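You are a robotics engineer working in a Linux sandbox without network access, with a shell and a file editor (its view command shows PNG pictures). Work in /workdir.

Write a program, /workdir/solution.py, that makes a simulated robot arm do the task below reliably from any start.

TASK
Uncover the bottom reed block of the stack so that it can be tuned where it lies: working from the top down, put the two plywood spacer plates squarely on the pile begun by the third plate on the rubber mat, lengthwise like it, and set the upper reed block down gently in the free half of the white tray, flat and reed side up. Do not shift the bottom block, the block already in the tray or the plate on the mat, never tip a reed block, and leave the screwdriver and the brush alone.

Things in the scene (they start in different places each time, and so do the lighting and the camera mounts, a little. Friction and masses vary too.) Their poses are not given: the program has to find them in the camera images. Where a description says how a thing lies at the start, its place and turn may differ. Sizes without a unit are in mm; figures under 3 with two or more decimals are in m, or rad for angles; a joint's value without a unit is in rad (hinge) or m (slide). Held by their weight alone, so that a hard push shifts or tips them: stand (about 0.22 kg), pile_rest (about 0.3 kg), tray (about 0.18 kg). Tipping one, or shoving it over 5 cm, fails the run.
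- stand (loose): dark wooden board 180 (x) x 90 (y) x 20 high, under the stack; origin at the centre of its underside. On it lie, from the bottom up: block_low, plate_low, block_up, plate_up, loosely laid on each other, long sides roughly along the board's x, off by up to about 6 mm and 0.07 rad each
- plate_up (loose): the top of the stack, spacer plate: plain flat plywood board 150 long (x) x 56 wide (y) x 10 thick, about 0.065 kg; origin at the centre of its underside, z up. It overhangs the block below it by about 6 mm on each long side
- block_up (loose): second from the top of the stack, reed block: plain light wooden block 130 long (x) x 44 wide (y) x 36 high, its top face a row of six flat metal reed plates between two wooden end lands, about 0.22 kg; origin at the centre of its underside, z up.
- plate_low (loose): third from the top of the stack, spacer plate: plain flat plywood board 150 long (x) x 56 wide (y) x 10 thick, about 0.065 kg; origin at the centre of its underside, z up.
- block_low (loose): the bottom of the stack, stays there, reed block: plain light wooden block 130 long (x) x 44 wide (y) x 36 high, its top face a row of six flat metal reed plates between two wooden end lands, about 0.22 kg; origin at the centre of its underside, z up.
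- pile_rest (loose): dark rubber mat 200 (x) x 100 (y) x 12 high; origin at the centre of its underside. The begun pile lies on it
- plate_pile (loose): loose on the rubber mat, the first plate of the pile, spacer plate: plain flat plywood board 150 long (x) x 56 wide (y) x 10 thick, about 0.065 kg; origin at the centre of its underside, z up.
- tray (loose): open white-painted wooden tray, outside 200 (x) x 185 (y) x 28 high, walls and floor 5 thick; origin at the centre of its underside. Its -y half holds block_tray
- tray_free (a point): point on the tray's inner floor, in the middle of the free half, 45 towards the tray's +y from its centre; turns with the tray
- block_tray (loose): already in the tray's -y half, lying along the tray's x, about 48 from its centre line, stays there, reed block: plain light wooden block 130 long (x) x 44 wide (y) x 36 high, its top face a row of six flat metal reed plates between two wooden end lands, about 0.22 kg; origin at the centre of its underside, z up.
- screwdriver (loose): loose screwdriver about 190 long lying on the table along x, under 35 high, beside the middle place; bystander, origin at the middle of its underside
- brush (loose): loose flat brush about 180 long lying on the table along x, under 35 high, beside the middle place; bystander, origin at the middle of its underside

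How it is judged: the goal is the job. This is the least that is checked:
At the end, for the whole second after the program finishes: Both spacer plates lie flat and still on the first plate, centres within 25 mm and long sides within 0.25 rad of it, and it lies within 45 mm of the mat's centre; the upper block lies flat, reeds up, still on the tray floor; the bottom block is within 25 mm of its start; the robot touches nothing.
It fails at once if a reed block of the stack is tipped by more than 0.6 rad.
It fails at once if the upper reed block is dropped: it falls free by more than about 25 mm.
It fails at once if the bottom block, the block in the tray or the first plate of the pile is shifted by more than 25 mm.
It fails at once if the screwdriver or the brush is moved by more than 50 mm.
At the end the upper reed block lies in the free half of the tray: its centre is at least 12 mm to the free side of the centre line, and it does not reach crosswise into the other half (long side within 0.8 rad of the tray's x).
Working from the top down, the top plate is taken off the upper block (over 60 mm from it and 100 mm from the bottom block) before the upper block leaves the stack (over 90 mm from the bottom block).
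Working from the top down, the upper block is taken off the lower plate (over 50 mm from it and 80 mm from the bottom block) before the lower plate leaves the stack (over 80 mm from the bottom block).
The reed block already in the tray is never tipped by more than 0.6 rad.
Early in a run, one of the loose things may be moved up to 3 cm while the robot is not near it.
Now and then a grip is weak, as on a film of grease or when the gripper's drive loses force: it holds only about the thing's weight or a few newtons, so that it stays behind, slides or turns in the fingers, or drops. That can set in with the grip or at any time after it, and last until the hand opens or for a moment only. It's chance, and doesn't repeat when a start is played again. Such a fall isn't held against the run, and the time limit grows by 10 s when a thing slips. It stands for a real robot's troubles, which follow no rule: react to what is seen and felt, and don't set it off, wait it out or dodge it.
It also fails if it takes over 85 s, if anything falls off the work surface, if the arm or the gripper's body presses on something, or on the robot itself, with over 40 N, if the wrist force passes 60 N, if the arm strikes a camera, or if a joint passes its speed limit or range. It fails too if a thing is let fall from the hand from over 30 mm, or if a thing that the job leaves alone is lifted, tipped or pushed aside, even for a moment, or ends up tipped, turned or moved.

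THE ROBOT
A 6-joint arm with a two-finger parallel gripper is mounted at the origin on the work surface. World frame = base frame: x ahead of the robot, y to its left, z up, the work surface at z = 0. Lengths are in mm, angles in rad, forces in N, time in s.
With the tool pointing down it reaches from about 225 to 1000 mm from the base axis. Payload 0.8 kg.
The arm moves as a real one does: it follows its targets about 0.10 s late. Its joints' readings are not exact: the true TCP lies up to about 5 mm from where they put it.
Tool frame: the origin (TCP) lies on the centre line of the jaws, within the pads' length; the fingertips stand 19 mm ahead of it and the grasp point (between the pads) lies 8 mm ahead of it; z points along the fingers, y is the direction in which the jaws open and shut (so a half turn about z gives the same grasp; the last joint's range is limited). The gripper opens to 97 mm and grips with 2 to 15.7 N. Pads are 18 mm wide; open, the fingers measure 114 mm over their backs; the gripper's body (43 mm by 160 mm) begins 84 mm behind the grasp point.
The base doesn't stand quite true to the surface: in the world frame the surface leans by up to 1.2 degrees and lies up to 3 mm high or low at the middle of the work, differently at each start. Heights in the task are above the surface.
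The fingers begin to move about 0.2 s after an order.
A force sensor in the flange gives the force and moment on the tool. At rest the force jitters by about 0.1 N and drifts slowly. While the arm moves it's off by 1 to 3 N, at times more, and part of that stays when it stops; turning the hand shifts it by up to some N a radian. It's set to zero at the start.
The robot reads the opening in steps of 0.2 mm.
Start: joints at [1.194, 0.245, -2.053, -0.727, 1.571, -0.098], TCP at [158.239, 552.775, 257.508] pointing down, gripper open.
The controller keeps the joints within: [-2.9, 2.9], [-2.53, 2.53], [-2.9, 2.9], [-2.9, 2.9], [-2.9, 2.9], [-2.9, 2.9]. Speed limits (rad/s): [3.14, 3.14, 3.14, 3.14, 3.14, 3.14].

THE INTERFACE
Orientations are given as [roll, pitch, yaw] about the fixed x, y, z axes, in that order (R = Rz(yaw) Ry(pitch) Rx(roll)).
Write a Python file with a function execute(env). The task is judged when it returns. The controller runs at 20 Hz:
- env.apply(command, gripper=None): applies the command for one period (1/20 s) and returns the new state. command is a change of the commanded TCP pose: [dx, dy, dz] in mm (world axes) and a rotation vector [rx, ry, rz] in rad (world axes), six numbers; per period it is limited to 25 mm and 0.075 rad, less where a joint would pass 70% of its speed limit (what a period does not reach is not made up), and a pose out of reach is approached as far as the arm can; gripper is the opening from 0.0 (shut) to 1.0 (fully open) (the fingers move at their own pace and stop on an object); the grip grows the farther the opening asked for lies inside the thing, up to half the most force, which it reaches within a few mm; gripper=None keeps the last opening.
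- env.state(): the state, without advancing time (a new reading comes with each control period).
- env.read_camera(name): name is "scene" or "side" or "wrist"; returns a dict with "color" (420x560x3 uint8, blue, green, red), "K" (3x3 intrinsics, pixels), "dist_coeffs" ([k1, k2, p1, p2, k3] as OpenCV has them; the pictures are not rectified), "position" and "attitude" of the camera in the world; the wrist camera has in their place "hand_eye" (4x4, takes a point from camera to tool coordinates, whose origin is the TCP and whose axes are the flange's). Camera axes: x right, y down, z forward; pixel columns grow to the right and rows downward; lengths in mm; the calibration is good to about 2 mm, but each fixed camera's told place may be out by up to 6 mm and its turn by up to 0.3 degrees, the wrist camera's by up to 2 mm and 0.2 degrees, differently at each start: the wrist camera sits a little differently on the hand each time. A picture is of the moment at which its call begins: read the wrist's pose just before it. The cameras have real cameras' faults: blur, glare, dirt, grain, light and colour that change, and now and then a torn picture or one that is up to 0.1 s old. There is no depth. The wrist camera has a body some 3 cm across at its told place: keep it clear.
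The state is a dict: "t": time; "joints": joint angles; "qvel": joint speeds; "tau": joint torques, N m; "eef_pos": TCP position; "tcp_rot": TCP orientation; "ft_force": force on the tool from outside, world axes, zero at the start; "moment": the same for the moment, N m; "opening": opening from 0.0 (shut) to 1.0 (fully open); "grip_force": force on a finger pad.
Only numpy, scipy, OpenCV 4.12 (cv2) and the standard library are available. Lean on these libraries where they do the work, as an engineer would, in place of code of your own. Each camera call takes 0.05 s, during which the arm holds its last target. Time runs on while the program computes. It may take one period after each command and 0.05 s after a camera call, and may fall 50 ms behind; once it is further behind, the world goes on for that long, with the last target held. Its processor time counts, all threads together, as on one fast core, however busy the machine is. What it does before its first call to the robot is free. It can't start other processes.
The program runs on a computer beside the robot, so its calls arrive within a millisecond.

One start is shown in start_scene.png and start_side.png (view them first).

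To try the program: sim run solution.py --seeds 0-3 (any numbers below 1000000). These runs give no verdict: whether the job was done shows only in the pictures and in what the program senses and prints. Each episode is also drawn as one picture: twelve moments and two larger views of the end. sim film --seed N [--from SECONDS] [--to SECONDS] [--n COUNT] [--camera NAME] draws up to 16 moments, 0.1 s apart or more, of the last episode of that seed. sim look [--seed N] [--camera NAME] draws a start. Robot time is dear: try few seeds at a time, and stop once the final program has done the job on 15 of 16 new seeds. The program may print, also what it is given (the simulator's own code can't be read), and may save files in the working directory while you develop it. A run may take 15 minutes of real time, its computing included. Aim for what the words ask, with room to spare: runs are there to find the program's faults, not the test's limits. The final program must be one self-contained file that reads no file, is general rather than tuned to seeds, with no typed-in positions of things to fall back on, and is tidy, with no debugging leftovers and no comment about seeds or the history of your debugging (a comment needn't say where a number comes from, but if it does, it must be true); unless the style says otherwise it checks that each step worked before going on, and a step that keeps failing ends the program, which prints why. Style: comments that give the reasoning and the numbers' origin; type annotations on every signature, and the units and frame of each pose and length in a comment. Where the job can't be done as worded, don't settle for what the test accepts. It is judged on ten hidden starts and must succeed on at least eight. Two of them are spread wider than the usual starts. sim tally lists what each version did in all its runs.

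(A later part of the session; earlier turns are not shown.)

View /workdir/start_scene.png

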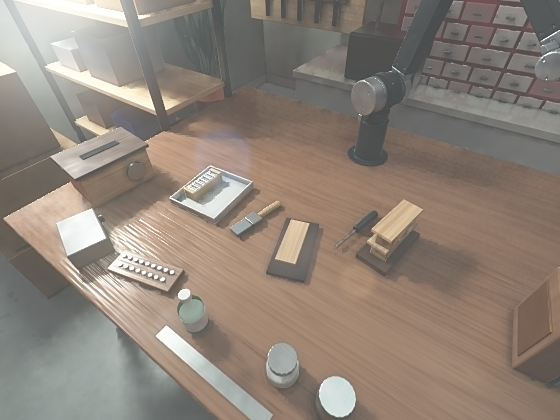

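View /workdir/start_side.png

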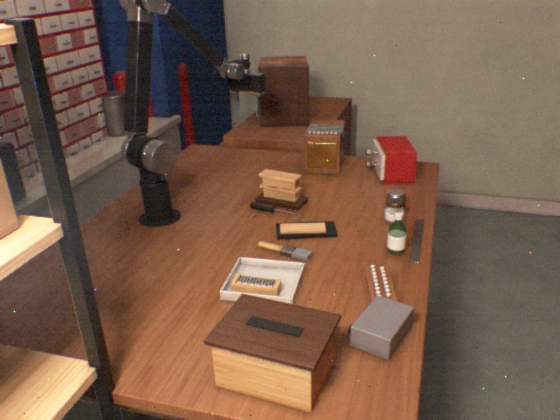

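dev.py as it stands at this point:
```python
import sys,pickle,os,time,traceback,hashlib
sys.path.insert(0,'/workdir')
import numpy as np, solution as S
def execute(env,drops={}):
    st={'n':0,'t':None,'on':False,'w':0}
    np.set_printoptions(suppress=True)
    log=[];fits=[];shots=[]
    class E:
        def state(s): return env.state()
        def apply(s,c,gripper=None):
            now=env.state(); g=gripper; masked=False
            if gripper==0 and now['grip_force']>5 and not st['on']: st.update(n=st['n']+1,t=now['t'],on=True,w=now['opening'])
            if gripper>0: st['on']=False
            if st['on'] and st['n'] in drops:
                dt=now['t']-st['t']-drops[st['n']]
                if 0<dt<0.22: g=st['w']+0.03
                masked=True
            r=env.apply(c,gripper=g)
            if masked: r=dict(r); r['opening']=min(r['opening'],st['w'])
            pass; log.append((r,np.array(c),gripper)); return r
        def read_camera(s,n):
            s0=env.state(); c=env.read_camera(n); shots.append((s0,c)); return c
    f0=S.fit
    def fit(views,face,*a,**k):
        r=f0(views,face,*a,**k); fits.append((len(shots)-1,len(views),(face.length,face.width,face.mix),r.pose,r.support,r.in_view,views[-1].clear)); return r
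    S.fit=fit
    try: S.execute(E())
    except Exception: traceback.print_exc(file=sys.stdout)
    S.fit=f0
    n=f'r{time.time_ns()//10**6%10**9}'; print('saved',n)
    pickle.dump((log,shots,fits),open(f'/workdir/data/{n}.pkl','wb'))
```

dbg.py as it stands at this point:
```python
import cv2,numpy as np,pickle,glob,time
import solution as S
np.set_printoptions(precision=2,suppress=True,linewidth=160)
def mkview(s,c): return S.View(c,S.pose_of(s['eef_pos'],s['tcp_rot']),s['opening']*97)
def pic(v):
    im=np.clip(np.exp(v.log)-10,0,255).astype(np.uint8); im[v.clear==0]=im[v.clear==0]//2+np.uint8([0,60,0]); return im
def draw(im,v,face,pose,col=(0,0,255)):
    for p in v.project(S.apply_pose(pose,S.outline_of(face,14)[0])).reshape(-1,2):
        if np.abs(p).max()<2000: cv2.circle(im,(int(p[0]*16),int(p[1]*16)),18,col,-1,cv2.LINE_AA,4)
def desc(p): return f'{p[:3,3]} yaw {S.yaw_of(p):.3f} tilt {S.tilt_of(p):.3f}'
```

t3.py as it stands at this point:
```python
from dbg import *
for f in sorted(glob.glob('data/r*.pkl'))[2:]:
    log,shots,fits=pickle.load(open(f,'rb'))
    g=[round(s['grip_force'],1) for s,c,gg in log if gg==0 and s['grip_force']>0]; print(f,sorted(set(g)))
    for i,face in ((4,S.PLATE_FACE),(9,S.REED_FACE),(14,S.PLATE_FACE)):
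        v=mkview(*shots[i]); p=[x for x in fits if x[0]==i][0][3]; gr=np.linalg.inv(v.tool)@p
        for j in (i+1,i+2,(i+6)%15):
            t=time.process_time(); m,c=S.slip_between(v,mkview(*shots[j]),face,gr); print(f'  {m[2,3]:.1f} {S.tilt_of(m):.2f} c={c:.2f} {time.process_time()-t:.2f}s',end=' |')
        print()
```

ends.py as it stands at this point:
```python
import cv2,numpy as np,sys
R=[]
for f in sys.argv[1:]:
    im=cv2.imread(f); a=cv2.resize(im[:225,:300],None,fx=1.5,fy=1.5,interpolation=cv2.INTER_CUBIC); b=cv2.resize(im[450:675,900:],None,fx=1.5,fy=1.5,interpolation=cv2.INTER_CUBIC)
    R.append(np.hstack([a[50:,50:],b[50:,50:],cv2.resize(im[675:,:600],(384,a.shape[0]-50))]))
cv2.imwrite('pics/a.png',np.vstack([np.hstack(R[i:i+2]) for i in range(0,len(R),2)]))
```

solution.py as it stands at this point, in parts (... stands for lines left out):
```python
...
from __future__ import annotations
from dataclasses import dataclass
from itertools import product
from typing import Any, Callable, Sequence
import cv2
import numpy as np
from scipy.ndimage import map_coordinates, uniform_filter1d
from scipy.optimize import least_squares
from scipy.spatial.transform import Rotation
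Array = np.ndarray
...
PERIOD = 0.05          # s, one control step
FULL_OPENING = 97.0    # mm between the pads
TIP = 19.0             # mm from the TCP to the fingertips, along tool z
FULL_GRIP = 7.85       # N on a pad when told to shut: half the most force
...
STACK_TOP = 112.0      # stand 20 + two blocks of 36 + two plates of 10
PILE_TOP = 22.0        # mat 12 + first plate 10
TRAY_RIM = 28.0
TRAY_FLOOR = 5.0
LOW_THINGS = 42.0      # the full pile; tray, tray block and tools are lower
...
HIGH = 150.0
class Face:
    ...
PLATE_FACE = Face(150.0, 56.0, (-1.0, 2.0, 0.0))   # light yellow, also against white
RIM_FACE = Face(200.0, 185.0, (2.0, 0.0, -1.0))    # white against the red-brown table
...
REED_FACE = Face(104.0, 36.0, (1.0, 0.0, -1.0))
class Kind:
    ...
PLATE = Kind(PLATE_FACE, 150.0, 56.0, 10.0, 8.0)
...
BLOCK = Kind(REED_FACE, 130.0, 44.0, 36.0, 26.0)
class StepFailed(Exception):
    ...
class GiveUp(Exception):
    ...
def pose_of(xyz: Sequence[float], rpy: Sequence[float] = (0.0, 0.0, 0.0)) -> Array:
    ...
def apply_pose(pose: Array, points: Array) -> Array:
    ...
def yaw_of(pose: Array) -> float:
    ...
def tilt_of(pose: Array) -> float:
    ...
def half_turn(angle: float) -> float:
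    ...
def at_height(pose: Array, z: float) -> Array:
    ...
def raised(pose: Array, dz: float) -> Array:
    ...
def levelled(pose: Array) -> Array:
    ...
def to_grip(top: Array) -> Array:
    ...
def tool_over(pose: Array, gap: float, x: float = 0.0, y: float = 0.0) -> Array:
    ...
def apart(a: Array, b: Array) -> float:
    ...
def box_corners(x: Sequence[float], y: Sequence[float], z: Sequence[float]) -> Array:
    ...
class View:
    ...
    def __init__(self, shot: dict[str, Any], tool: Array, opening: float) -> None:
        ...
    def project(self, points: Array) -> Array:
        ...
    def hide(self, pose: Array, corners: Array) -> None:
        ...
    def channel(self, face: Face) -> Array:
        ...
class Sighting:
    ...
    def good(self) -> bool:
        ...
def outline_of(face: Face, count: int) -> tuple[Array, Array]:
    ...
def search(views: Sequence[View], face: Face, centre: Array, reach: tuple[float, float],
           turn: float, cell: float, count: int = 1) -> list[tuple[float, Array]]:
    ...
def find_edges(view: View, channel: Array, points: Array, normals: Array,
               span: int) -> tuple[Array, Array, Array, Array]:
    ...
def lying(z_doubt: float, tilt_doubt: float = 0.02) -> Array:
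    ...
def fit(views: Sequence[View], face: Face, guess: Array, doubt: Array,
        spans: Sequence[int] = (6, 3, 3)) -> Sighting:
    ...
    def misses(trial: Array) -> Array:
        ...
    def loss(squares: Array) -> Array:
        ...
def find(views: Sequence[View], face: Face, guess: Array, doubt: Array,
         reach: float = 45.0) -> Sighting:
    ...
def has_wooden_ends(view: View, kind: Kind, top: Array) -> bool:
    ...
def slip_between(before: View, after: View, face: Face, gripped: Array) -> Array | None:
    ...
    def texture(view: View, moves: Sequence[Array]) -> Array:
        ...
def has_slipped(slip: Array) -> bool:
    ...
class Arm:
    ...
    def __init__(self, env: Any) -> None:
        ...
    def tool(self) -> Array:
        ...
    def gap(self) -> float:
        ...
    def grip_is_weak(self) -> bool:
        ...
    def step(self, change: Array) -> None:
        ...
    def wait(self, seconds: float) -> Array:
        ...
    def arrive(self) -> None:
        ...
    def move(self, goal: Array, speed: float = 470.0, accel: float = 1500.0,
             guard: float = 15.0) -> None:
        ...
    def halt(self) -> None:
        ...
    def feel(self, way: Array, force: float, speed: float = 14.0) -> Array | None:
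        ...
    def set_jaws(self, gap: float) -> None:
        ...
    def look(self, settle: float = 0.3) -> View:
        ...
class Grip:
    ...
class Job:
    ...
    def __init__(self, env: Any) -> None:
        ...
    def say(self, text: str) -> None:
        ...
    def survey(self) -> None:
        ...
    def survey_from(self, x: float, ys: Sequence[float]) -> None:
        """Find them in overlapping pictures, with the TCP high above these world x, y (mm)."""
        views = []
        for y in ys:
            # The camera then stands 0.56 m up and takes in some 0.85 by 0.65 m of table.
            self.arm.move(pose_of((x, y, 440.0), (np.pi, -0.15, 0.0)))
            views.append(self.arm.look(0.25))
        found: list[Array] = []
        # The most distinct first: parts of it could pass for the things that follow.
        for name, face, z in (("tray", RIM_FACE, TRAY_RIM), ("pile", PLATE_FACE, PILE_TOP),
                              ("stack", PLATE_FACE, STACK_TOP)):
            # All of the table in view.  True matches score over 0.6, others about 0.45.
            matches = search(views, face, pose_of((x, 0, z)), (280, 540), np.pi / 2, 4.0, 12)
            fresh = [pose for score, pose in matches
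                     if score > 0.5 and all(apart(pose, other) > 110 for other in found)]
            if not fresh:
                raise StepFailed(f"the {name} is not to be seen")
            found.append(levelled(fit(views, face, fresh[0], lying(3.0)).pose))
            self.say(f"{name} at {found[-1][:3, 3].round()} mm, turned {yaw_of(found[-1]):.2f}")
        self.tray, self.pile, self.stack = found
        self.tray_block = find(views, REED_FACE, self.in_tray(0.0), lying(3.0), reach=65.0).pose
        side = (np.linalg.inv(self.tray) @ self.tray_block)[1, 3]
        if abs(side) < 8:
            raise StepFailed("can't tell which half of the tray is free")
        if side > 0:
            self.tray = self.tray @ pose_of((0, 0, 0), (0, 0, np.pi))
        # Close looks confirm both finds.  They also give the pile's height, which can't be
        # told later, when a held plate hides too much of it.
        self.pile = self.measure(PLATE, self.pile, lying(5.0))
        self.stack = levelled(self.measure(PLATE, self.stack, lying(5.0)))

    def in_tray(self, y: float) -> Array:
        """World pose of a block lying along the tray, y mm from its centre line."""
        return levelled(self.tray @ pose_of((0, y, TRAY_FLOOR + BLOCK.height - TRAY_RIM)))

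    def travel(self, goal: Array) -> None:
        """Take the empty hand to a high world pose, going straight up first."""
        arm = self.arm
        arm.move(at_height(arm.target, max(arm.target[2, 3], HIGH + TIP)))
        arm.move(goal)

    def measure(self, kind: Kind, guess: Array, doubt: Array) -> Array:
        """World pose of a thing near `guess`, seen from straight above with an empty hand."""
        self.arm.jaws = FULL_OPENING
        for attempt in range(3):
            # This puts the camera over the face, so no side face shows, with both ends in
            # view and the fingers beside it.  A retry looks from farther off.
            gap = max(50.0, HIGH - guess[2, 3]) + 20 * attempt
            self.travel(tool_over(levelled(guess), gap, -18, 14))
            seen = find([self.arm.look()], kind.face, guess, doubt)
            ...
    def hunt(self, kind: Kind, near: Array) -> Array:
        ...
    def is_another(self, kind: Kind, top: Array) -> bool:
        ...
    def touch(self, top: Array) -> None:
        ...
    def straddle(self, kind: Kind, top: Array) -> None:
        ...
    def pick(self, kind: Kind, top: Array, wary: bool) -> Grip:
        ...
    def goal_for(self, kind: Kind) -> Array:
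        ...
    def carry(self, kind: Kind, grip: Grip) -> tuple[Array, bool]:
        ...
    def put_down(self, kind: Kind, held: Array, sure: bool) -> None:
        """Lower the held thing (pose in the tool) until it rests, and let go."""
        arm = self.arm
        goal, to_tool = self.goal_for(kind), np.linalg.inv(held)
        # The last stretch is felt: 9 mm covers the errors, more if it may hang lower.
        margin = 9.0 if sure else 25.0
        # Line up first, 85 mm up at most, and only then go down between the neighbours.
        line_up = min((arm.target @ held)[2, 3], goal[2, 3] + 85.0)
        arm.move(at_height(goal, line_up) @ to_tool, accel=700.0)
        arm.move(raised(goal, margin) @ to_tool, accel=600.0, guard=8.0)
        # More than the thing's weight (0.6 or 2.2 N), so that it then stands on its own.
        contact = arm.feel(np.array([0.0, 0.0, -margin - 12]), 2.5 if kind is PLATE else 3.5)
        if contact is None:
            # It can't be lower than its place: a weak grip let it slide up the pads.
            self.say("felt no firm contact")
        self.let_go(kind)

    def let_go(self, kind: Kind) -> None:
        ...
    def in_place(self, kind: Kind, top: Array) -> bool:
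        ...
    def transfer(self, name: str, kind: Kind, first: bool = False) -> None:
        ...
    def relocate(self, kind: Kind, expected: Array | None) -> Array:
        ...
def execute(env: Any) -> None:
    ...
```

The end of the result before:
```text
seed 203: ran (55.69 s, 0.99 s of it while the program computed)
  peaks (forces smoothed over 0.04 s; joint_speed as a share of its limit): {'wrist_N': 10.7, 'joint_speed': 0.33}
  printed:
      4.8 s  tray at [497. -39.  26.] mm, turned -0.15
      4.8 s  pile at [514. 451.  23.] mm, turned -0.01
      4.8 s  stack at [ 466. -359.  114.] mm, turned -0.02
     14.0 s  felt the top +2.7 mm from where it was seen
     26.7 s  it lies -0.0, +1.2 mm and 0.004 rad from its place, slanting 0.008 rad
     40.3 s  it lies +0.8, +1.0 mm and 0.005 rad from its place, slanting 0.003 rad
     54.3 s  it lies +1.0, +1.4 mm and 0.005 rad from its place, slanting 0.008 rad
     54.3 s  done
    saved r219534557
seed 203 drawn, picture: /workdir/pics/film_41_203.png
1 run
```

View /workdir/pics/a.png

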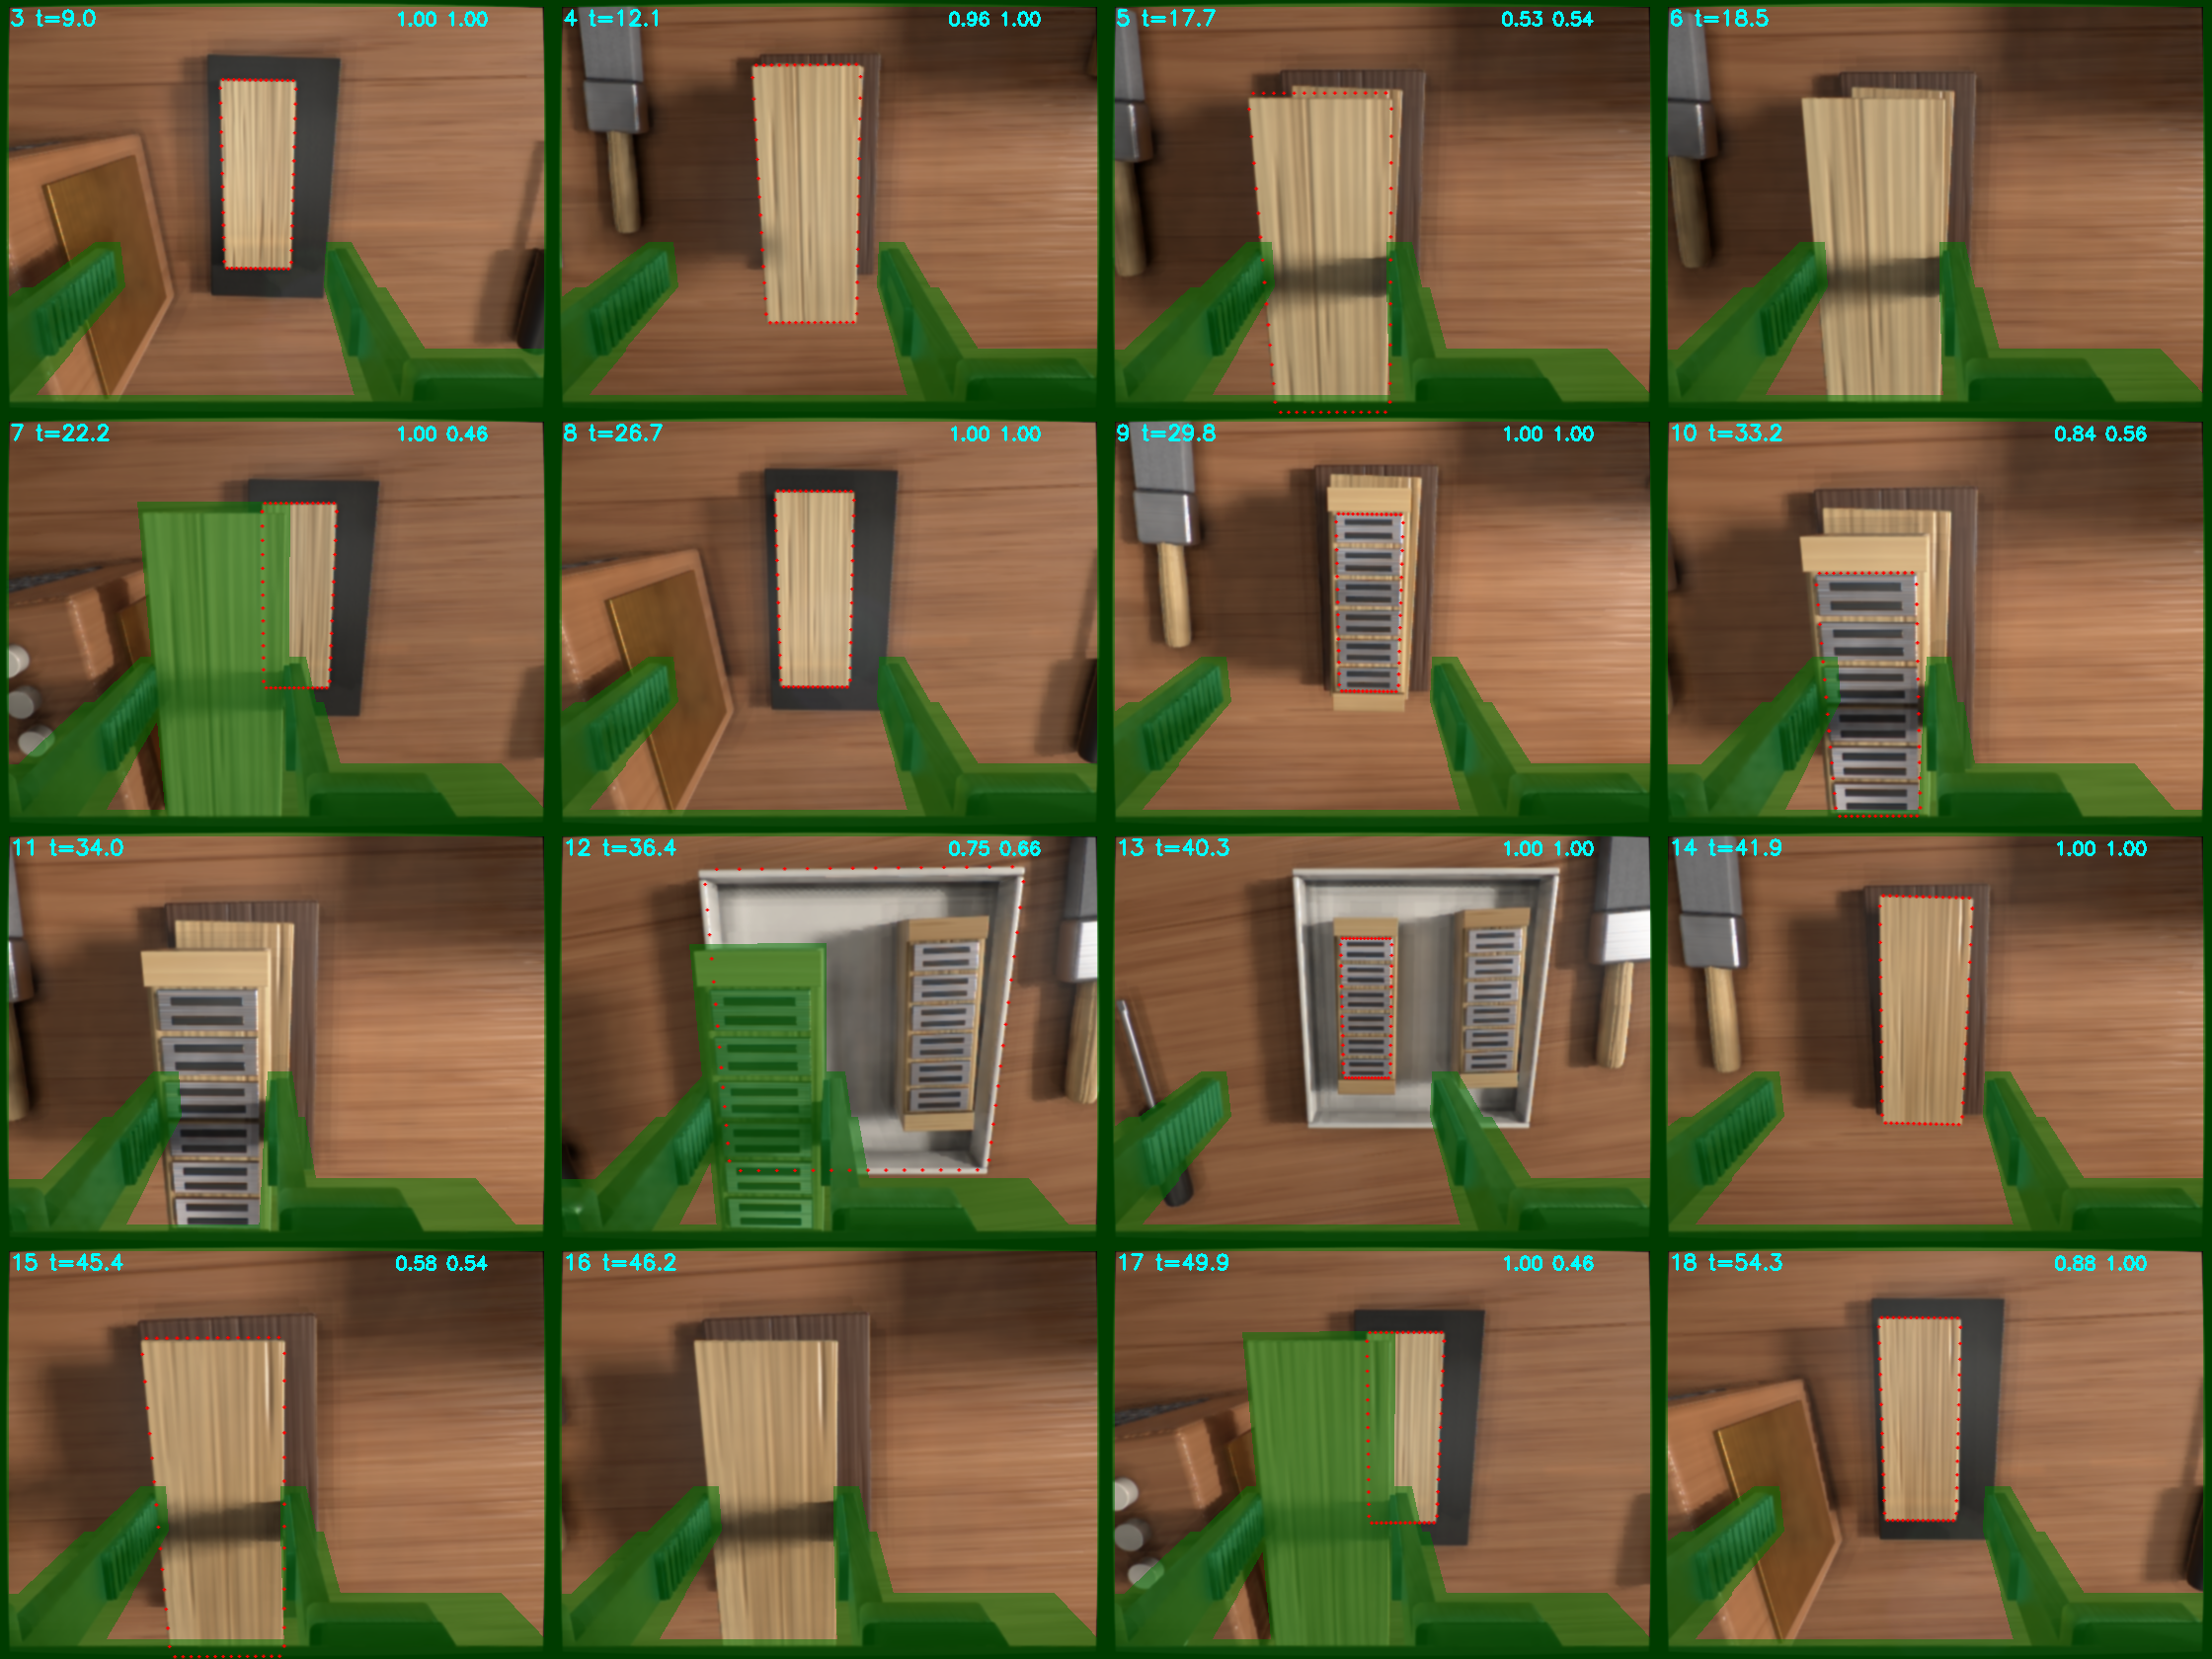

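```bash
cd /workdir; md5sum solution.py; sim run solution.py --seeds 300-307 | grep -v 'in place$\|printed'
```

```text
7dd97e3fcc9a34bc162f7dc5ebf8b618  solution.py
seed 300: ran (46.46 s, 1.01 s of it while the program computed)
  peaks (forces smoothed over 0.04 s; joint_speed as a share of its limit): {'wrist_N': 9.61, 'joint_speed': 0.29}
      4.8 s  tray at [563. 282.  30.] mm, turned -0.02
      4.8 s  pile at [ 587. -278.   22.] mm, turned 0.11
      4.8 s  stack at [537. -70. 111.] mm, turned -0.08
     10.4 s  felt the top +0.1 mm from where it was seen
     21.1 s  it lies -1.2, -0.7 mm and 0.003 rad from its place, slanting 0.003 rad
     33.8 s  it lies +0.9, +0.9 mm and 0.007 rad from its place, slanting 0.006 rad
     45.1 s  it lies +0.6, -0.7 mm and 0.006 rad from its place, slanting 0.006 rad
     45.1 s  done
seed 301: ran (64.78 s, 1.23 s of it while the program computed)
  peaks (forces smoothed over 0.04 s; joint_speed as a share of its limit): {'wrist_N': 14.0, 'joint_speed': 0.29}
      4.8 s  tray at [508. -84.  26.] mm, turned -1.55
      4.8 s  pile at [ 481. -433.   20.] mm, turned -0.47
      4.8 s  stack at [588. 297. 111.] mm, turned 0.33
     12.0 s  felt the top +0.3 mm from where it was seen
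     23.6 s  it lies -0.4, +0.6 mm and 0.001 rad from its place, slanting 0.004 rad
     36.0 s  upper block: the hand ran into something
     37.3 s  it has sunk -2 mm and swung 0.40 rad
     39.1 s  upper block: the hand ran into something
     41.1 s  it has sunk -1 mm and swung 0.09 rad
     42.5 s  upper block: the hand ran into something
     44.0 s  can't tell how it lies in the fingers
     49.1 s  it lies -10.0, +4.9 mm and 0.050 rad from its place, slanting 0.002 rad
     63.4 s  it lies +0.8, +0.4 mm and 0.000 rad from its place, slanting 0.006 rad
     63.4 s  done
seed 302: ran (50.58 s, 1.03 s of it while the program computed)
  peaks (forces smoothed over 0.04 s; joint_speed as a share of its limit): {'wrist_N': 11.33, 'joint_speed': 0.27}
      4.8 s  tray at [562. 415.  31.] mm, turned 0.19
      4.8 s  pile at [487. -65.  19.] mm, turned 0.21
      4.8 s  stack at [ 566. -264.  113.] mm, turned 0.24
     10.7 s  felt the top +0.7 mm from where it was seen
     21.7 s  it lies -0.1, +0.1 mm and 0.007 rad from its place, slanting 0.009 rad
     35.6 s  it lies +1.3, +1.4 mm and 0.004 rad from its place, slanting 0.007 rad
     49.2 s  it lies +1.3, -0.0 mm and 0.009 rad from its place, slanting 0.009 rad
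     49.2 s  done
seed 303: ran (53.45 s, 1.0 s of it while the program computed)
  peaks (forces smoothed over 0.04 s; joint_speed as a share of its limit): {'wrist_N': 11.26, 'joint_speed': 0.37}
      4.8 s  tray at [511. -18.  26.] mm, turned -0.11
      4.8 s  pile at [ 514. -388.   23.] mm, turned 0.32
      4.8 s  stack at [455. 321. 114.] mm, turned 0.07
     11.9 s  felt the top -0.4 mm from where it was seen
     14.8 s  top plate: the grip has gone weak
     16.4 s  it lies +159.6, +694.6 mm and 0.247 rad from its place, slanting 0.007 rad
     27.3 s  it lies +0.9, -0.3 mm and 0.005 rad from its place, slanting 0.004 rad
     40.0 s  it lies +1.4, +1.1 mm and 0.010 rad from its place, slanting 0.007 rad
     52.1 s  it lies +0.4, -0.6 mm and 0.004 rad from its place, slanting 0.007 rad
     52.1 s  done
seed 304: ran (64.81 s, 1.06 s of it while the program computed)
  peaks (forces smoothed over 0.04 s; joint_speed as a share of its limit): {'wrist_N': 12.29, 'joint_speed': 0.42}
      4.8 s  tray at [649. -69.  30.] mm, turned 1.37
      4.8 s  pile at [425. 223.  25.] mm, turned -0.47
      4.8 s  stack at [ 388. -316.  111.] mm, turned -0.27
     12.4 s  felt the top +0.4 mm from where it was seen
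     24.2 s  it lies -1.2, +1.2 mm and 0.002 rad from its place, slanting 0.008 rad
     35.2 s  upper block: the hand ran into something
     36.5 s  it has sunk -2 mm and swung 0.40 rad
     38.4 s  upper block: the hand ran into something
     40.3 s  can't tell how it lies in the fingers
     45.3 s  it lies +32.5, -3.1 mm and 0.084 rad from its place, slanting 0.020 rad
     50.7 s  lower plate: the grip has gone weak
     52.5 s  it lies +214.3, -490.7 mm and 0.174 rad from its place, slanting 0.004 rad
     63.5 s  it lies +0.0, +1.6 mm and 0.000 rad from its place, slanting 0.006 rad
     63.5 s  done
seed 305: ran (54.47 s, 0.97 s of it while the program computed)
  peaks (forces smoothed over 0.04 s; joint_speed as a share of its limit): {'wrist_N': 9.34, 'joint_speed': 0.37}
      4.8 s  tray at [682.  55.  26.] mm, turned -0.07
      4.8 s  pile at [522. 283.  24.] mm, turned -0.01
      4.8 s  stack at [ 467. -357.  107.] mm, turned 0.26
     13.0 s  felt the top +1.5 mm from where it was seen
     25.0 s  it lies +0.4, +1.1 mm and 0.001 rad from its place, slanting 0.007 rad
     39.1 s  it lies +1.3, +1.3 mm and 0.013 rad from its place, slanting 0.004 rad
     53.1 s  it lies +1.4, +0.7 mm and 0.000 rad from its place, slanting 0.010 rad
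     53.1 s  done
seed 306: ran (59.27 s, 2.27 s of it while the program computed)
  peaks (forces smoothed over 0.04 s; joint_speed as a share of its limit): {'wrist_N': 16.15, 'joint_speed': 0.45}
      4.8 s  tray at [529. 419.  33.] mm, turned -1.39
      4.8 s  pile at [ 603. -342.   19.] mm, turned -0.28
      4.8 s  stack at [476. -80. 113.] mm, turned 0.10
     10.4 s  felt the top +0.9 mm from where it was seen
     21.3 s  it lies -0.8, -0.5 mm and 0.003 rad from its place, slanting 0.004 rad
     31.8 s  upper block: the hand ran into something
     33.0 s  it has sunk 12 mm and swung 0.12 rad
     38.2 s  it is not where it should be
     39.8 s  found it at [525. 357.  52.] mm, slanting 0.05 rad
     42.9 s  it lies +64.8, +41.6 mm and 1.479 rad from its place, slanting 0.045 rad
     51.1 s  upper block: the hand ran into something
     52.2 s  can't tell how it lies in the fingers
     53.3 s  upper block: the hand ran into something
     54.5 s  can't tell how it lies in the fingers
     55.6 s  upper block: the hand ran into something
     56.8 s  can't tell how it lies in the fingers
     58.0 s  upper block: the hand ran into something
seed 307: ran (50.04 s, 1.04 s of it while the program computed)
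  peaks (forces smoothed over 0.04 s; joint_speed as a share of its limit): {'wrist_N': 9.03, 'joint_speed': 0.35}
      4.8 s  tray at [659. -60.  25.] mm, turned 0.17
      4.8 s  pile at [ 546. -425.   19.] mm, turned 0.25
      4.8 s  stack at [421. 301. 112.] mm, turned 0.04
     11.9 s  felt the top +0.8 mm from where it was seen
     23.2 s  it lies -0.9, -0.7 mm and 0.001 rad from its place, slanting 0.002 rad
     36.1 s  it lies +0.9, +0.4 mm and 0.007 rad from its place, slanting 0.004 rad
     48.7 s  it lies +0.2, -0.4 mm and 0.000 rad from its place, slanting 0.001 rad
     48.7 s  done
seed 300 drawn, picture: /workdir/pics/film_49_300.png
seed 301 drawn, picture: /workdir/pics/film_49_301.png
seed 302 drawn, picture: /workdir/pics/film_49_302.png
seed 303 drawn, picture: /workdir/pics/film_49_303.png
seed 304 drawn, picture: /workdir/pics/film_49_304.png
seed 305 drawn, picture: /workdir/pics/film_49_305.png
seed 306 drawn, picture: /workdir/pics/film_49_306.png
seed 307 drawn, picture: /workdir/pics/film_49_307.png
8 run
```

```bash
cd /workdir; python3 - <<'E'
s=open('solution.py').read()
def rep(a,b):
    global s
    assert s.count(a)==1,(s.count(a),a); s=s.replace(a,b)
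rep('''            self.say(f"{name} at {found[-1][:3, 3].round()} mm, turned {yaw_of(found[-1]):.2f}")
''','')
a=s.index("        self.tray_block = find(views"); b=s.index("        # Close looks confirm")
s=s[:a]+"        self.orient_tray(views)\n"+s[b:]
rep('''        self.stack = levelled(self.measure(PLATE, self.stack, lying(5.0)))
''','''        self.stack = levelled(self.measure(PLATE, self.stack, lying(5.0)))
        for name, pose in (("tray", self.tray), ("pile", self.pile), ("stack", self.stack)):
            self.say(f"{name} at {pose[:3, 3].round()} mm, turned {yaw_of(pose):.2f} rad")

    def orient_tray(self, views: Sequence[View]) -> None:
        """Settle the tray's axes by the block in it, which lies along x in the -y half.

        The rim can't tell: it is nearly square, and from aside its wall adds to its width.
        """
        # 48 mm off centre, with room for error, but short of the walls' own long edges.
        matches = search(views, REED_FACE, self.in_tray(0.0), (65, 65), np.pi / 2, 3.0)
        score, match = matches[0]
        self.tray_block = fit(views, REED_FACE, match, lying(3.0)).pose
        quarters = [self.tray @ pose_of((0, 0, 0), (0, 0, k * np.pi / 2)) for k in range(4)]
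        for tray in quarters:
            block = np.linalg.inv(tray) @ self.tray_block
            if score > 0.4 and abs(half_turn(yaw_of(block))) < 0.4 and block[1, 3] < -8:
                self.tray = find(views, RIM_FACE, tray, lying(3.0), reach=20.0).pose
                return
        raise StepFailed("can't tell which half of the tray is free")
''')
rep('''        matches = search(views, REED_FACE, self.in_tray(0.0), (65, 65), np.pi / 2, 3.0)
        score, match = matches[0]
''','''        score, match = search(views, REED_FACE, self.in_tray(0.0), (65, 65), np.pi / 2, 3.0)[0]
''')
open('solution.py','w').write(s)
E
cat > sv.py <<'E'
import sys; sys.path.insert(0,'/workdir')
import dev, solution as S
def stop(*a,**k): raise S.GiveUp('survey only')
S.Job.measure=stop
def execute(env): dev.execute(env)
E
for s in 301 304 306 105; do sim run sv.py --seeds $s | grep saved; done
cat > t6.py <<'E'
from dbg import *
class A: state={'t':0}
for f in sorted(glob.glob('data/r*.pkl')):
    log,shots,fits=pickle.load(open(f,'rb')); V=[mkview(*x) for x in shots[:3]]
    J=S.Job.__new__(S.Job); M=S.search(V,S.RIM_FACE,S.pose_of((560,0,28)),(280,540),np.pi/2,4.)
    t0=S.levelled(S.fit(V,S.RIM_FACE,M[0][1],S.lying(3)).pose); o=f'{f[5:15]} rim {M[0][0]:.2f} {S.yaw_of(t0):+.2f} ->'
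    for k in (0,1):
        J.tray=t0@S.pose_of((0,0,0),(0,0,k*np.pi/2)); m=S.search(V,S.REED_FACE,J.in_tray(0),(65,65),np.pi/2,3.,6)
        far=[x[0] for x in m if S.apart(x[1],m[0][1])>30 or abs(S.half_turn(S.yaw_of(x[1])-S.yaw_of(m[0][1])))>.4]
        J.orient_tray(V); b=np.linalg.inv(J.tray)@J.tray_block
        o+=f' | {S.yaw_of(J.tray):+.2f} score {m[0][0]:.2f}/{far[0] if far else 0:.2f} block {b[:2,3].round()} {S.half_turn(S.yaw_of(b)):+.2f}'
    print(o)
E
python3 t6.py
```

```text
    saved r219652954
    saved r219658267
    saved r219663561
    saved r219670016
r218092228 rim 0.80 -0.01 -> | -0.01 score 0.67/0.45 block [  4. -52.] +0.01 | -0.01 score 0.67/0.45 block [  4. -52.] +0.01
r218107608 rim 0.88 -0.11 -> | -0.11 score 0.63/0.45 block [ -4. -53.] +0.04 | -0.11 score 0.63/0.45 block [ -4. -53.] +0.04
r218299874 rim 0.76 -0.14 -> | -0.14 score 0.64/0.47 block [ 13. -46.] +0.01 | -0.14 score 0.64/0.47 block [ 13. -46.] +0.01
r218302380 rim 0.86 +0.01 -> | +0.01 score 0.58/0.44 block [ 17. -52.] -0.03 | +0.01 score 0.58/0.44 block [ 17. -52.] -0.03
r218303624 rim 0.84 +0.02 -> | +0.02 score 0.58/0.43 block [ 12. -47.] -0.06 | +0.02 score 0.58/0.43 block [ 12. -47.] -0.06
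r218304382 rim 0.79 -0.19 -> | -0.19 score 0.58/0.42 block [  9. -49.] -0.00 | -0.19 score 0.58/0.42 block [  9. -49.] -0.00
r218322758 rim 0.80 -0.01 -> | -0.01 score 0.67/0.45 block [  4. -52.] +0.01 | -0.01 score 0.67/0.45 block [  4. -52.] +0.01
r218583276 rim 0.91 +0.01 -> | +0.01 score 0.71/0.52 block [ 14. -49.] +0.01 | +0.01 score 0.71/0.52 block [ 14. -49.] +0.01
r218591557 rim 0.82 -0.06 -> | -0.06 score 0.65/0.37 block [  3. -53.] -0.05 | -0.06 score 0.65/0.37 block [  3. -53.] -0.05
r218628100 rim 0.83 +0.13 -> | +0.13 score 0.70/0.44 block [  3. -47.] +0.03 | +0.13 score 0.70/0.44 block [  3. -47.] +0.03
r218633291 rim 0.81 +0.02 -> | +0.02 score 0.67/0.42 block [-13. -51.] -0.05 | +0.02 score 0.67/0.42 block [-13. -51.] -0.05
r218882579 rim 0.82 -0.06 -> | -0.06 score 0.65/0.37 block [  3. -53.] -0.05 | -0.06 score 0.65/0.37 block [  3. -53.] -0.05
r218940606 rim 0.83 +0.13 -> | +0.13 score 0.70/0.44 block [  3. -47.] +0.03 | +0.13 score 0.70/0.44 block [  3. -47.] +0.03
r219006258 rim 0.80 -0.17 -> | -0.17 score 0.64/0.36 block [ 17. -51.] -0.04 | -0.17 score 0.64/0.36 block [ 17. -51.] -0.04
Traceback (most recent call last):
  File "/workdir/t6.py", line 10, in <module>
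    J.orient_tray(V); b=np.linalg.inv(J.tray)@J.tray_block
    ~~~~~~~~~~~~~^^^
  File "/workdir/solution.py", line 563, in orient_tray
    raise StepFailed("can't tell which half of the tray is free")
solution.StepFailed: can't tell which half of the tray is free
```

```bash
cd /workdir; python3 - <<'E'
s=open('solution.py').read()
a=s.index("        self.orient_tray(views)\n"); b=s.index("    def in_tray(self")
s=s[:a]+'''        # Close looks confirm the finds: the nearer of tray and pile first, the stack last.
        tray_first = apart(self.arm.target, self.tray) < apart(self.arm.target, self.pile)
        if tray_first:
            self.orient_tray()
        # This also gives the pile's height; later a held plate hides too much to tell it.
        self.pile = self.measure(PLATE, self.pile, lying(5.0))
        if not tray_first:
            self.orient_tray()
        self.stack = levelled(self.measure(PLATE, self.stack, lying(5.0)))
        for name, pose in (("tray", self.tray), ("pile", self.pile), ("stack", self.stack)):
            self.say(f"{name} at {pose[:3, 3].round()} mm, turned {yaw_of(pose):.2f} rad")

    def orient_tray(self) -> None:
        """Settle the tray's axes by the block in it, which lies along x in the -y half.

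        The survey can't: the rim is nearly square, and from aside a wall adds to its width.
        """
        # The camera stands 23 mm off the tool's axis; this centres it, all walls in view.
        self.travel(tool_over(pose_of(self.tray[:3, 3]), 180.0, -20.0, 23.0))
        views = [self.arm.look()]
        # The block is 48 mm off centre, and it or the tray may have been moved by 30.
        matches = search(views, REED_FACE, self.in_tray(0.0), (85, 85), np.pi / 2, 3.0, 4)
        quarters = [self.tray @ pose_of((0, 0, 0), (0, 0, k * np.pi / 2)) for k in range(4)]
        for _, match in matches:
            block = fit(views, REED_FACE, match, lying(5.0))
            if not (block.good() and has_wooden_ends(views[0], BLOCK, block.pose)):
                continue
            for guess in quarters:
                if abs(half_turn(yaw_of(guess) - yaw_of(block.pose))) < np.pi / 4:
                    rim = find(views, RIM_FACE, guess, lying(5.0))
                    if rim.good() and (np.linalg.inv(rim.pose) @ block.pose)[1, 3] < -8:
                        self.tray, self.tray_block = rim.pose, block.pose
                        return
        raise StepFailed("can't tell which half of the tray is free")

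'''+s[b:]
open('solution.py','w').write(s)
E
cat > sv.py <<'E'
import sys; sys.path.insert(0,'/workdir')
import dev, solution as S
def stop(*a,**k): raise S.GiveUp('survey only')
S.Job.transfer=stop
def execute(env): dev.execute(env)
E
for s in 301 304 306 105; do sim run sv.py --seeds $s | grep 'saved\| s  '; done | tee /tmp/o; python3 - <<'E'
from dbg import *
I=[]
for l in open('/tmp/o'):
  if 'saved' in l:
    log,shots,fits=pickle.load(open(f'data/{l.split()[1]}.pkl','rb'))
    i=[x[0] for x in fits if x[2][0]==104][-1]; v=mkview(*shots[i]); im=pic(v)
    for x in fits:
        if x[0]==i: draw(im,v,S.Face(*x[2]),x[3]); print(round(x[4],2),round(x[5],2),end=' | ')
    print(); I.append(im)
cv2.imwrite('pics/a.png',np.hstack(I))
E
```

View /workdir/pics/a.png

```text
     10.3 s  tray at [511. -77.  28.] mm, turned 0.02 rad
     10.3 s  pile at [ 479. -432.   24.] mm, turned -0.47 rad
     10.3 s  stack at [586. 297. 112.] mm, turned 0.34 rad
     10.3 s  giving up: survey only
    saved r219712381
     11.3 s  tray at [656. -63.  30.] mm, turned -0.19 rad
     11.3 s  pile at [424. 223.  30.] mm, turned -0.48 rad
     11.3 s  stack at [ 387. -314.  113.] mm, turned -0.28 rad
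     11.3 s  giving up: survey only
    saved r219721531
     12.1 s  tray at [522. 414.  41.] mm, turned 0.18 rad
     12.1 s  pile at [ 600. -340.   22.] mm, turned -0.27 rad
     12.1 s  stack at [475. -78. 116.] mm, turned 0.10 rad
     12.1 s  giving up: survey only
    saved r219730904
     11.6 s  tray at [507. 239.  34.] mm, turned 0.10 rad
     11.6 s  pile at [445. -75.  29.] mm, turned 0.07 rad
     11.6 s  stack at [ 465. -394.  119.] mm, turned 0.15 rad
     11.6 s  giving up: survey only
    saved r219739795
1.0 1.0 | 1.0 0.95 | 
1.0 0.96 | 1.0 0.94 | 1.0 0.94 | 
1.0 1.0 | 1.0 0.95 | 
1.0 1.0 | 1.0 0.95 |
```

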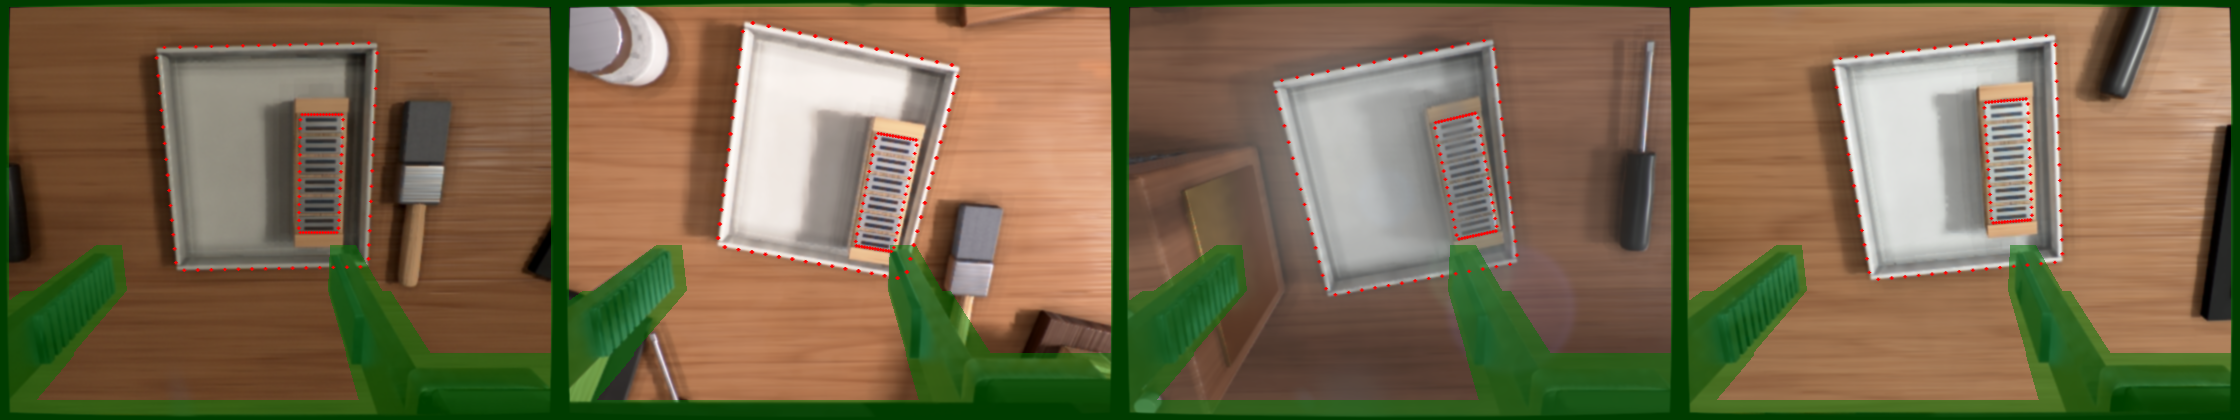

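```bash
cd /workdir; sed -i 's/-margin - 12\]/-margin - 14]/' solution.py; md5sum solution.py; sim run solution.py --seeds 400-407 | grep -v 'in place$\|printed'
```

```text
71df0f735e5c892d4622d1e747c6876c  solution.py
seed 400: ran (48.55 s, 1.1 s of it while the program computed)
  peaks (forces smoothed over 0.04 s; joint_speed as a share of its limit): {'wrist_N': 9.02, 'joint_speed': 0.28}
     10.7 s  tray at [ 555. -308.   33.] mm, turned -0.18 rad
     10.7 s  pile at [546. 249.  30.] mm, turned -0.01 rad
     10.7 s  stack at [528. -65. 117.] mm, turned -0.21 rad
     12.7 s  felt the top +0.4 mm from where it was seen
     19.4 s  it has sunk 4 mm and swung 0.00 rad
     23.9 s  it lies -0.6, +0.8 mm and 0.010 rad from its place, slanting 0.005 rad
     35.5 s  it lies +0.7, +0.7 mm and 0.005 rad from its place, slanting 0.008 rad
     47.2 s  it lies +1.2, +0.9 mm and 0.005 rad from its place, slanting 0.004 rad
     47.2 s  done
seed 401: ran (50.82 s, 1.07 s of it while the program computed)
  peaks (forces smoothed over 0.04 s; joint_speed as a share of its limit): {'wrist_N': 9.31, 'joint_speed': 0.44}
     10.9 s  tray at [448. 202.  35.] mm, turned 0.17 rad
     10.9 s  pile at [ 547. -389.   22.] mm, turned 0.38 rad
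     10.9 s  stack at [675. 100. 117.] mm, turned 0.56 rad
     13.0 s  felt the top -0.5 mm from where it was seen
     23.8 s  it lies -1.0, -0.8 mm and 0.005 rad from its place, slanting 0.006 rad
     36.9 s  it lies +1.0, +1.2 mm and 0.005 rad from its place, slanting 0.006 rad
     49.5 s  it lies +0.3, -0.3 mm and 0.004 rad from its place, slanting 0.008 rad
     49.5 s  done
seed 402: ran (51.93 s, 1.07 s of it while the program computed)
  peaks (forces smoothed over 0.04 s; joint_speed as a share of its limit): {'wrist_N': 12.87, 'joint_speed': 0.28}
     11.1 s  tray at [488. -90.  31.] mm, turned 0.10 rad
     11.1 s  pile at [591. 228.  24.] mm, turned 0.30 rad
     11.1 s  stack at [ 590. -345.  120.] mm, turned 0.00 rad
     13.1 s  felt the top +2.2 mm from where it was seen
     24.0 s  it lies +0.1, +0.6 mm and 0.009 rad from its place, slanting 0.006 rad
     37.4 s  it lies +1.4, +0.5 mm and 0.001 rad from its place, slanting 0.008 rad
     50.6 s  it lies +1.0, +0.4 mm and 0.009 rad from its place, slanting 0.008 rad
     50.6 s  done
seed 403: ran (50.75 s, 1.1 s of it while the program computed)
  peaks (forces smoothed over 0.04 s; joint_speed as a share of its limit): {'wrist_N': 10.44, 'joint_speed': 0.31}
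     11.7 s  tray at [ 504. -355.   31.] mm, turned -0.05 rad
     11.7 s  pile at [553. 382.  24.] mm, turned 0.41 rad
     11.7 s  stack at [453. -39. 115.] mm, turned 0.55 rad
     13.7 s  felt the top +0.0 mm from where it was seen
     25.2 s  it lies -0.3, +0.4 mm and 0.003 rad from its place, slanting 0.001 rad
     37.4 s  it lies +1.3, +0.3 mm and 0.002 rad from its place, slanting 0.007 rad
     49.4 s  it lies +1.2, +0.2 mm and 0.000 rad from its place, slanting 0.000 rad
     49.4 s  done
seed 404: ran (48.44 s, 1.09 s of it while the program computed)
  peaks (forces smoothed over 0.04 s; joint_speed as a share of its limit): {'wrist_N': 8.76, 'joint_speed': 0.37}
     10.1 s  tray at [ 576. -257.   30.] mm, turned 0.16 rad
     10.1 s  pile at [642.  47.  26.] mm, turned 0.08 rad
     10.1 s  stack at [497. 393. 114.] mm, turned -0.21 rad
     12.1 s  felt the top +0.6 mm from where it was seen
     22.3 s  it lies +0.4, -0.7 mm and 0.003 rad from its place, slanting 0.011 rad
     35.1 s  it lies +0.9, +0.3 mm and 0.004 rad from its place, slanting 0.012 rad
     47.1 s  it lies +1.3, -0.6 mm and 0.001 rad from its place, slanting 0.011 rad
     47.1 s  done
seed 405: ran (49.78 s, 1.08 s of it while the program computed)
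  peaks (forces smoothed over 0.04 s; joint_speed as a share of its limit): {'wrist_N': 8.62, 'joint_speed': 0.52}
     10.4 s  tray at [ 555. -335.   31.] mm, turned 0.16 rad
     10.4 s  pile at [502. 176.  24.] mm, turned -0.05 rad
     10.4 s  stack at [644. -45. 116.] mm, turned 0.53 rad
     12.5 s  felt the top +0.2 mm from where it was seen
     23.8 s  it lies -0.9, +0.6 mm and 0.000 rad from its place, slanting 0.008 rad
     36.1 s  it lies +0.7, -0.3 mm and 0.012 rad from its place, slanting 0.002 rad
     48.4 s  it lies +1.2, +0.7 mm and 0.004 rad from its place, slanting 0.008 rad
     48.4 s  done
seed 406: ran (51.73 s, 1.07 s of it while the program computed)
  peaks (forces smoothed over 0.04 s; joint_speed as a share of its limit): {'wrist_N': 8.53, 'joint_speed': 0.43}
     10.3 s  tray at [459. -59.  33.] mm, turned -0.10 rad
     10.3 s  pile at [ 495. -299.   26.] mm, turned 0.38 rad
     10.3 s  stack at [637. 343. 119.] mm, turned -0.19 rad
     12.3 s  felt the top +1.4 mm from where it was seen
     23.3 s  it lies -0.7, -1.0 mm and 0.001 rad from its place, slanting 0.001 rad
     37.4 s  it lies +1.3, +0.8 mm and 0.002 rad from its place, slanting 0.001 rad
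     50.4 s  it lies +0.5, -1.1 mm and 0.002 rad from its place, slanting 0.002 rad
     50.4 s  done
seed 407: ran (50.59 s, 1.14 s of it while the program computed)
  peaks (forces smoothed over 0.04 s; joint_speed as a share of its limit): {'wrist_N': 8.61, 'joint_speed': 0.35}
     10.1 s  tray at [ 459. -400.   32.] mm, turned 0.18 rad
     10.1 s  pile at [479.  -6.  24.] mm, turned 0.26 rad
     10.1 s  stack at [443. 301. 111.] mm, turned 0.21 rad
     12.2 s  felt the top -0.5 mm from where it was seen
     22.2 s  it lies -0.4, +0.2 mm and 0.006 rad from its place, slanting 0.008 rad
     36.3 s  it lies +0.6, -0.3 mm and 0.003 rad from its place, slanting 0.008 rad
     49.2 s  it lies +1.0, +0.0 mm and 0.004 rad from its place, slanting 0.009 rad
     49.2 s  done
seed 400 drawn, picture: /workdir/pics/film_65_400.png
seed 401 drawn, picture: /workdir/pics/film_65_401.png
seed 402 drawn, picture: /workdir/pics/film_65_402.png
seed 403 drawn, picture: /workdir/pics/film_65_403.png
seed 404 drawn, picture: /workdir/pics/film_65_404.png
seed 405 drawn, picture: /workdir/pics/film_65_405.png
seed 406 drawn, picture: /workdir/pics/film_65_406.png
seed 407 drawn, picture: /workdir/pics/film_65_407.png
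8 run
```

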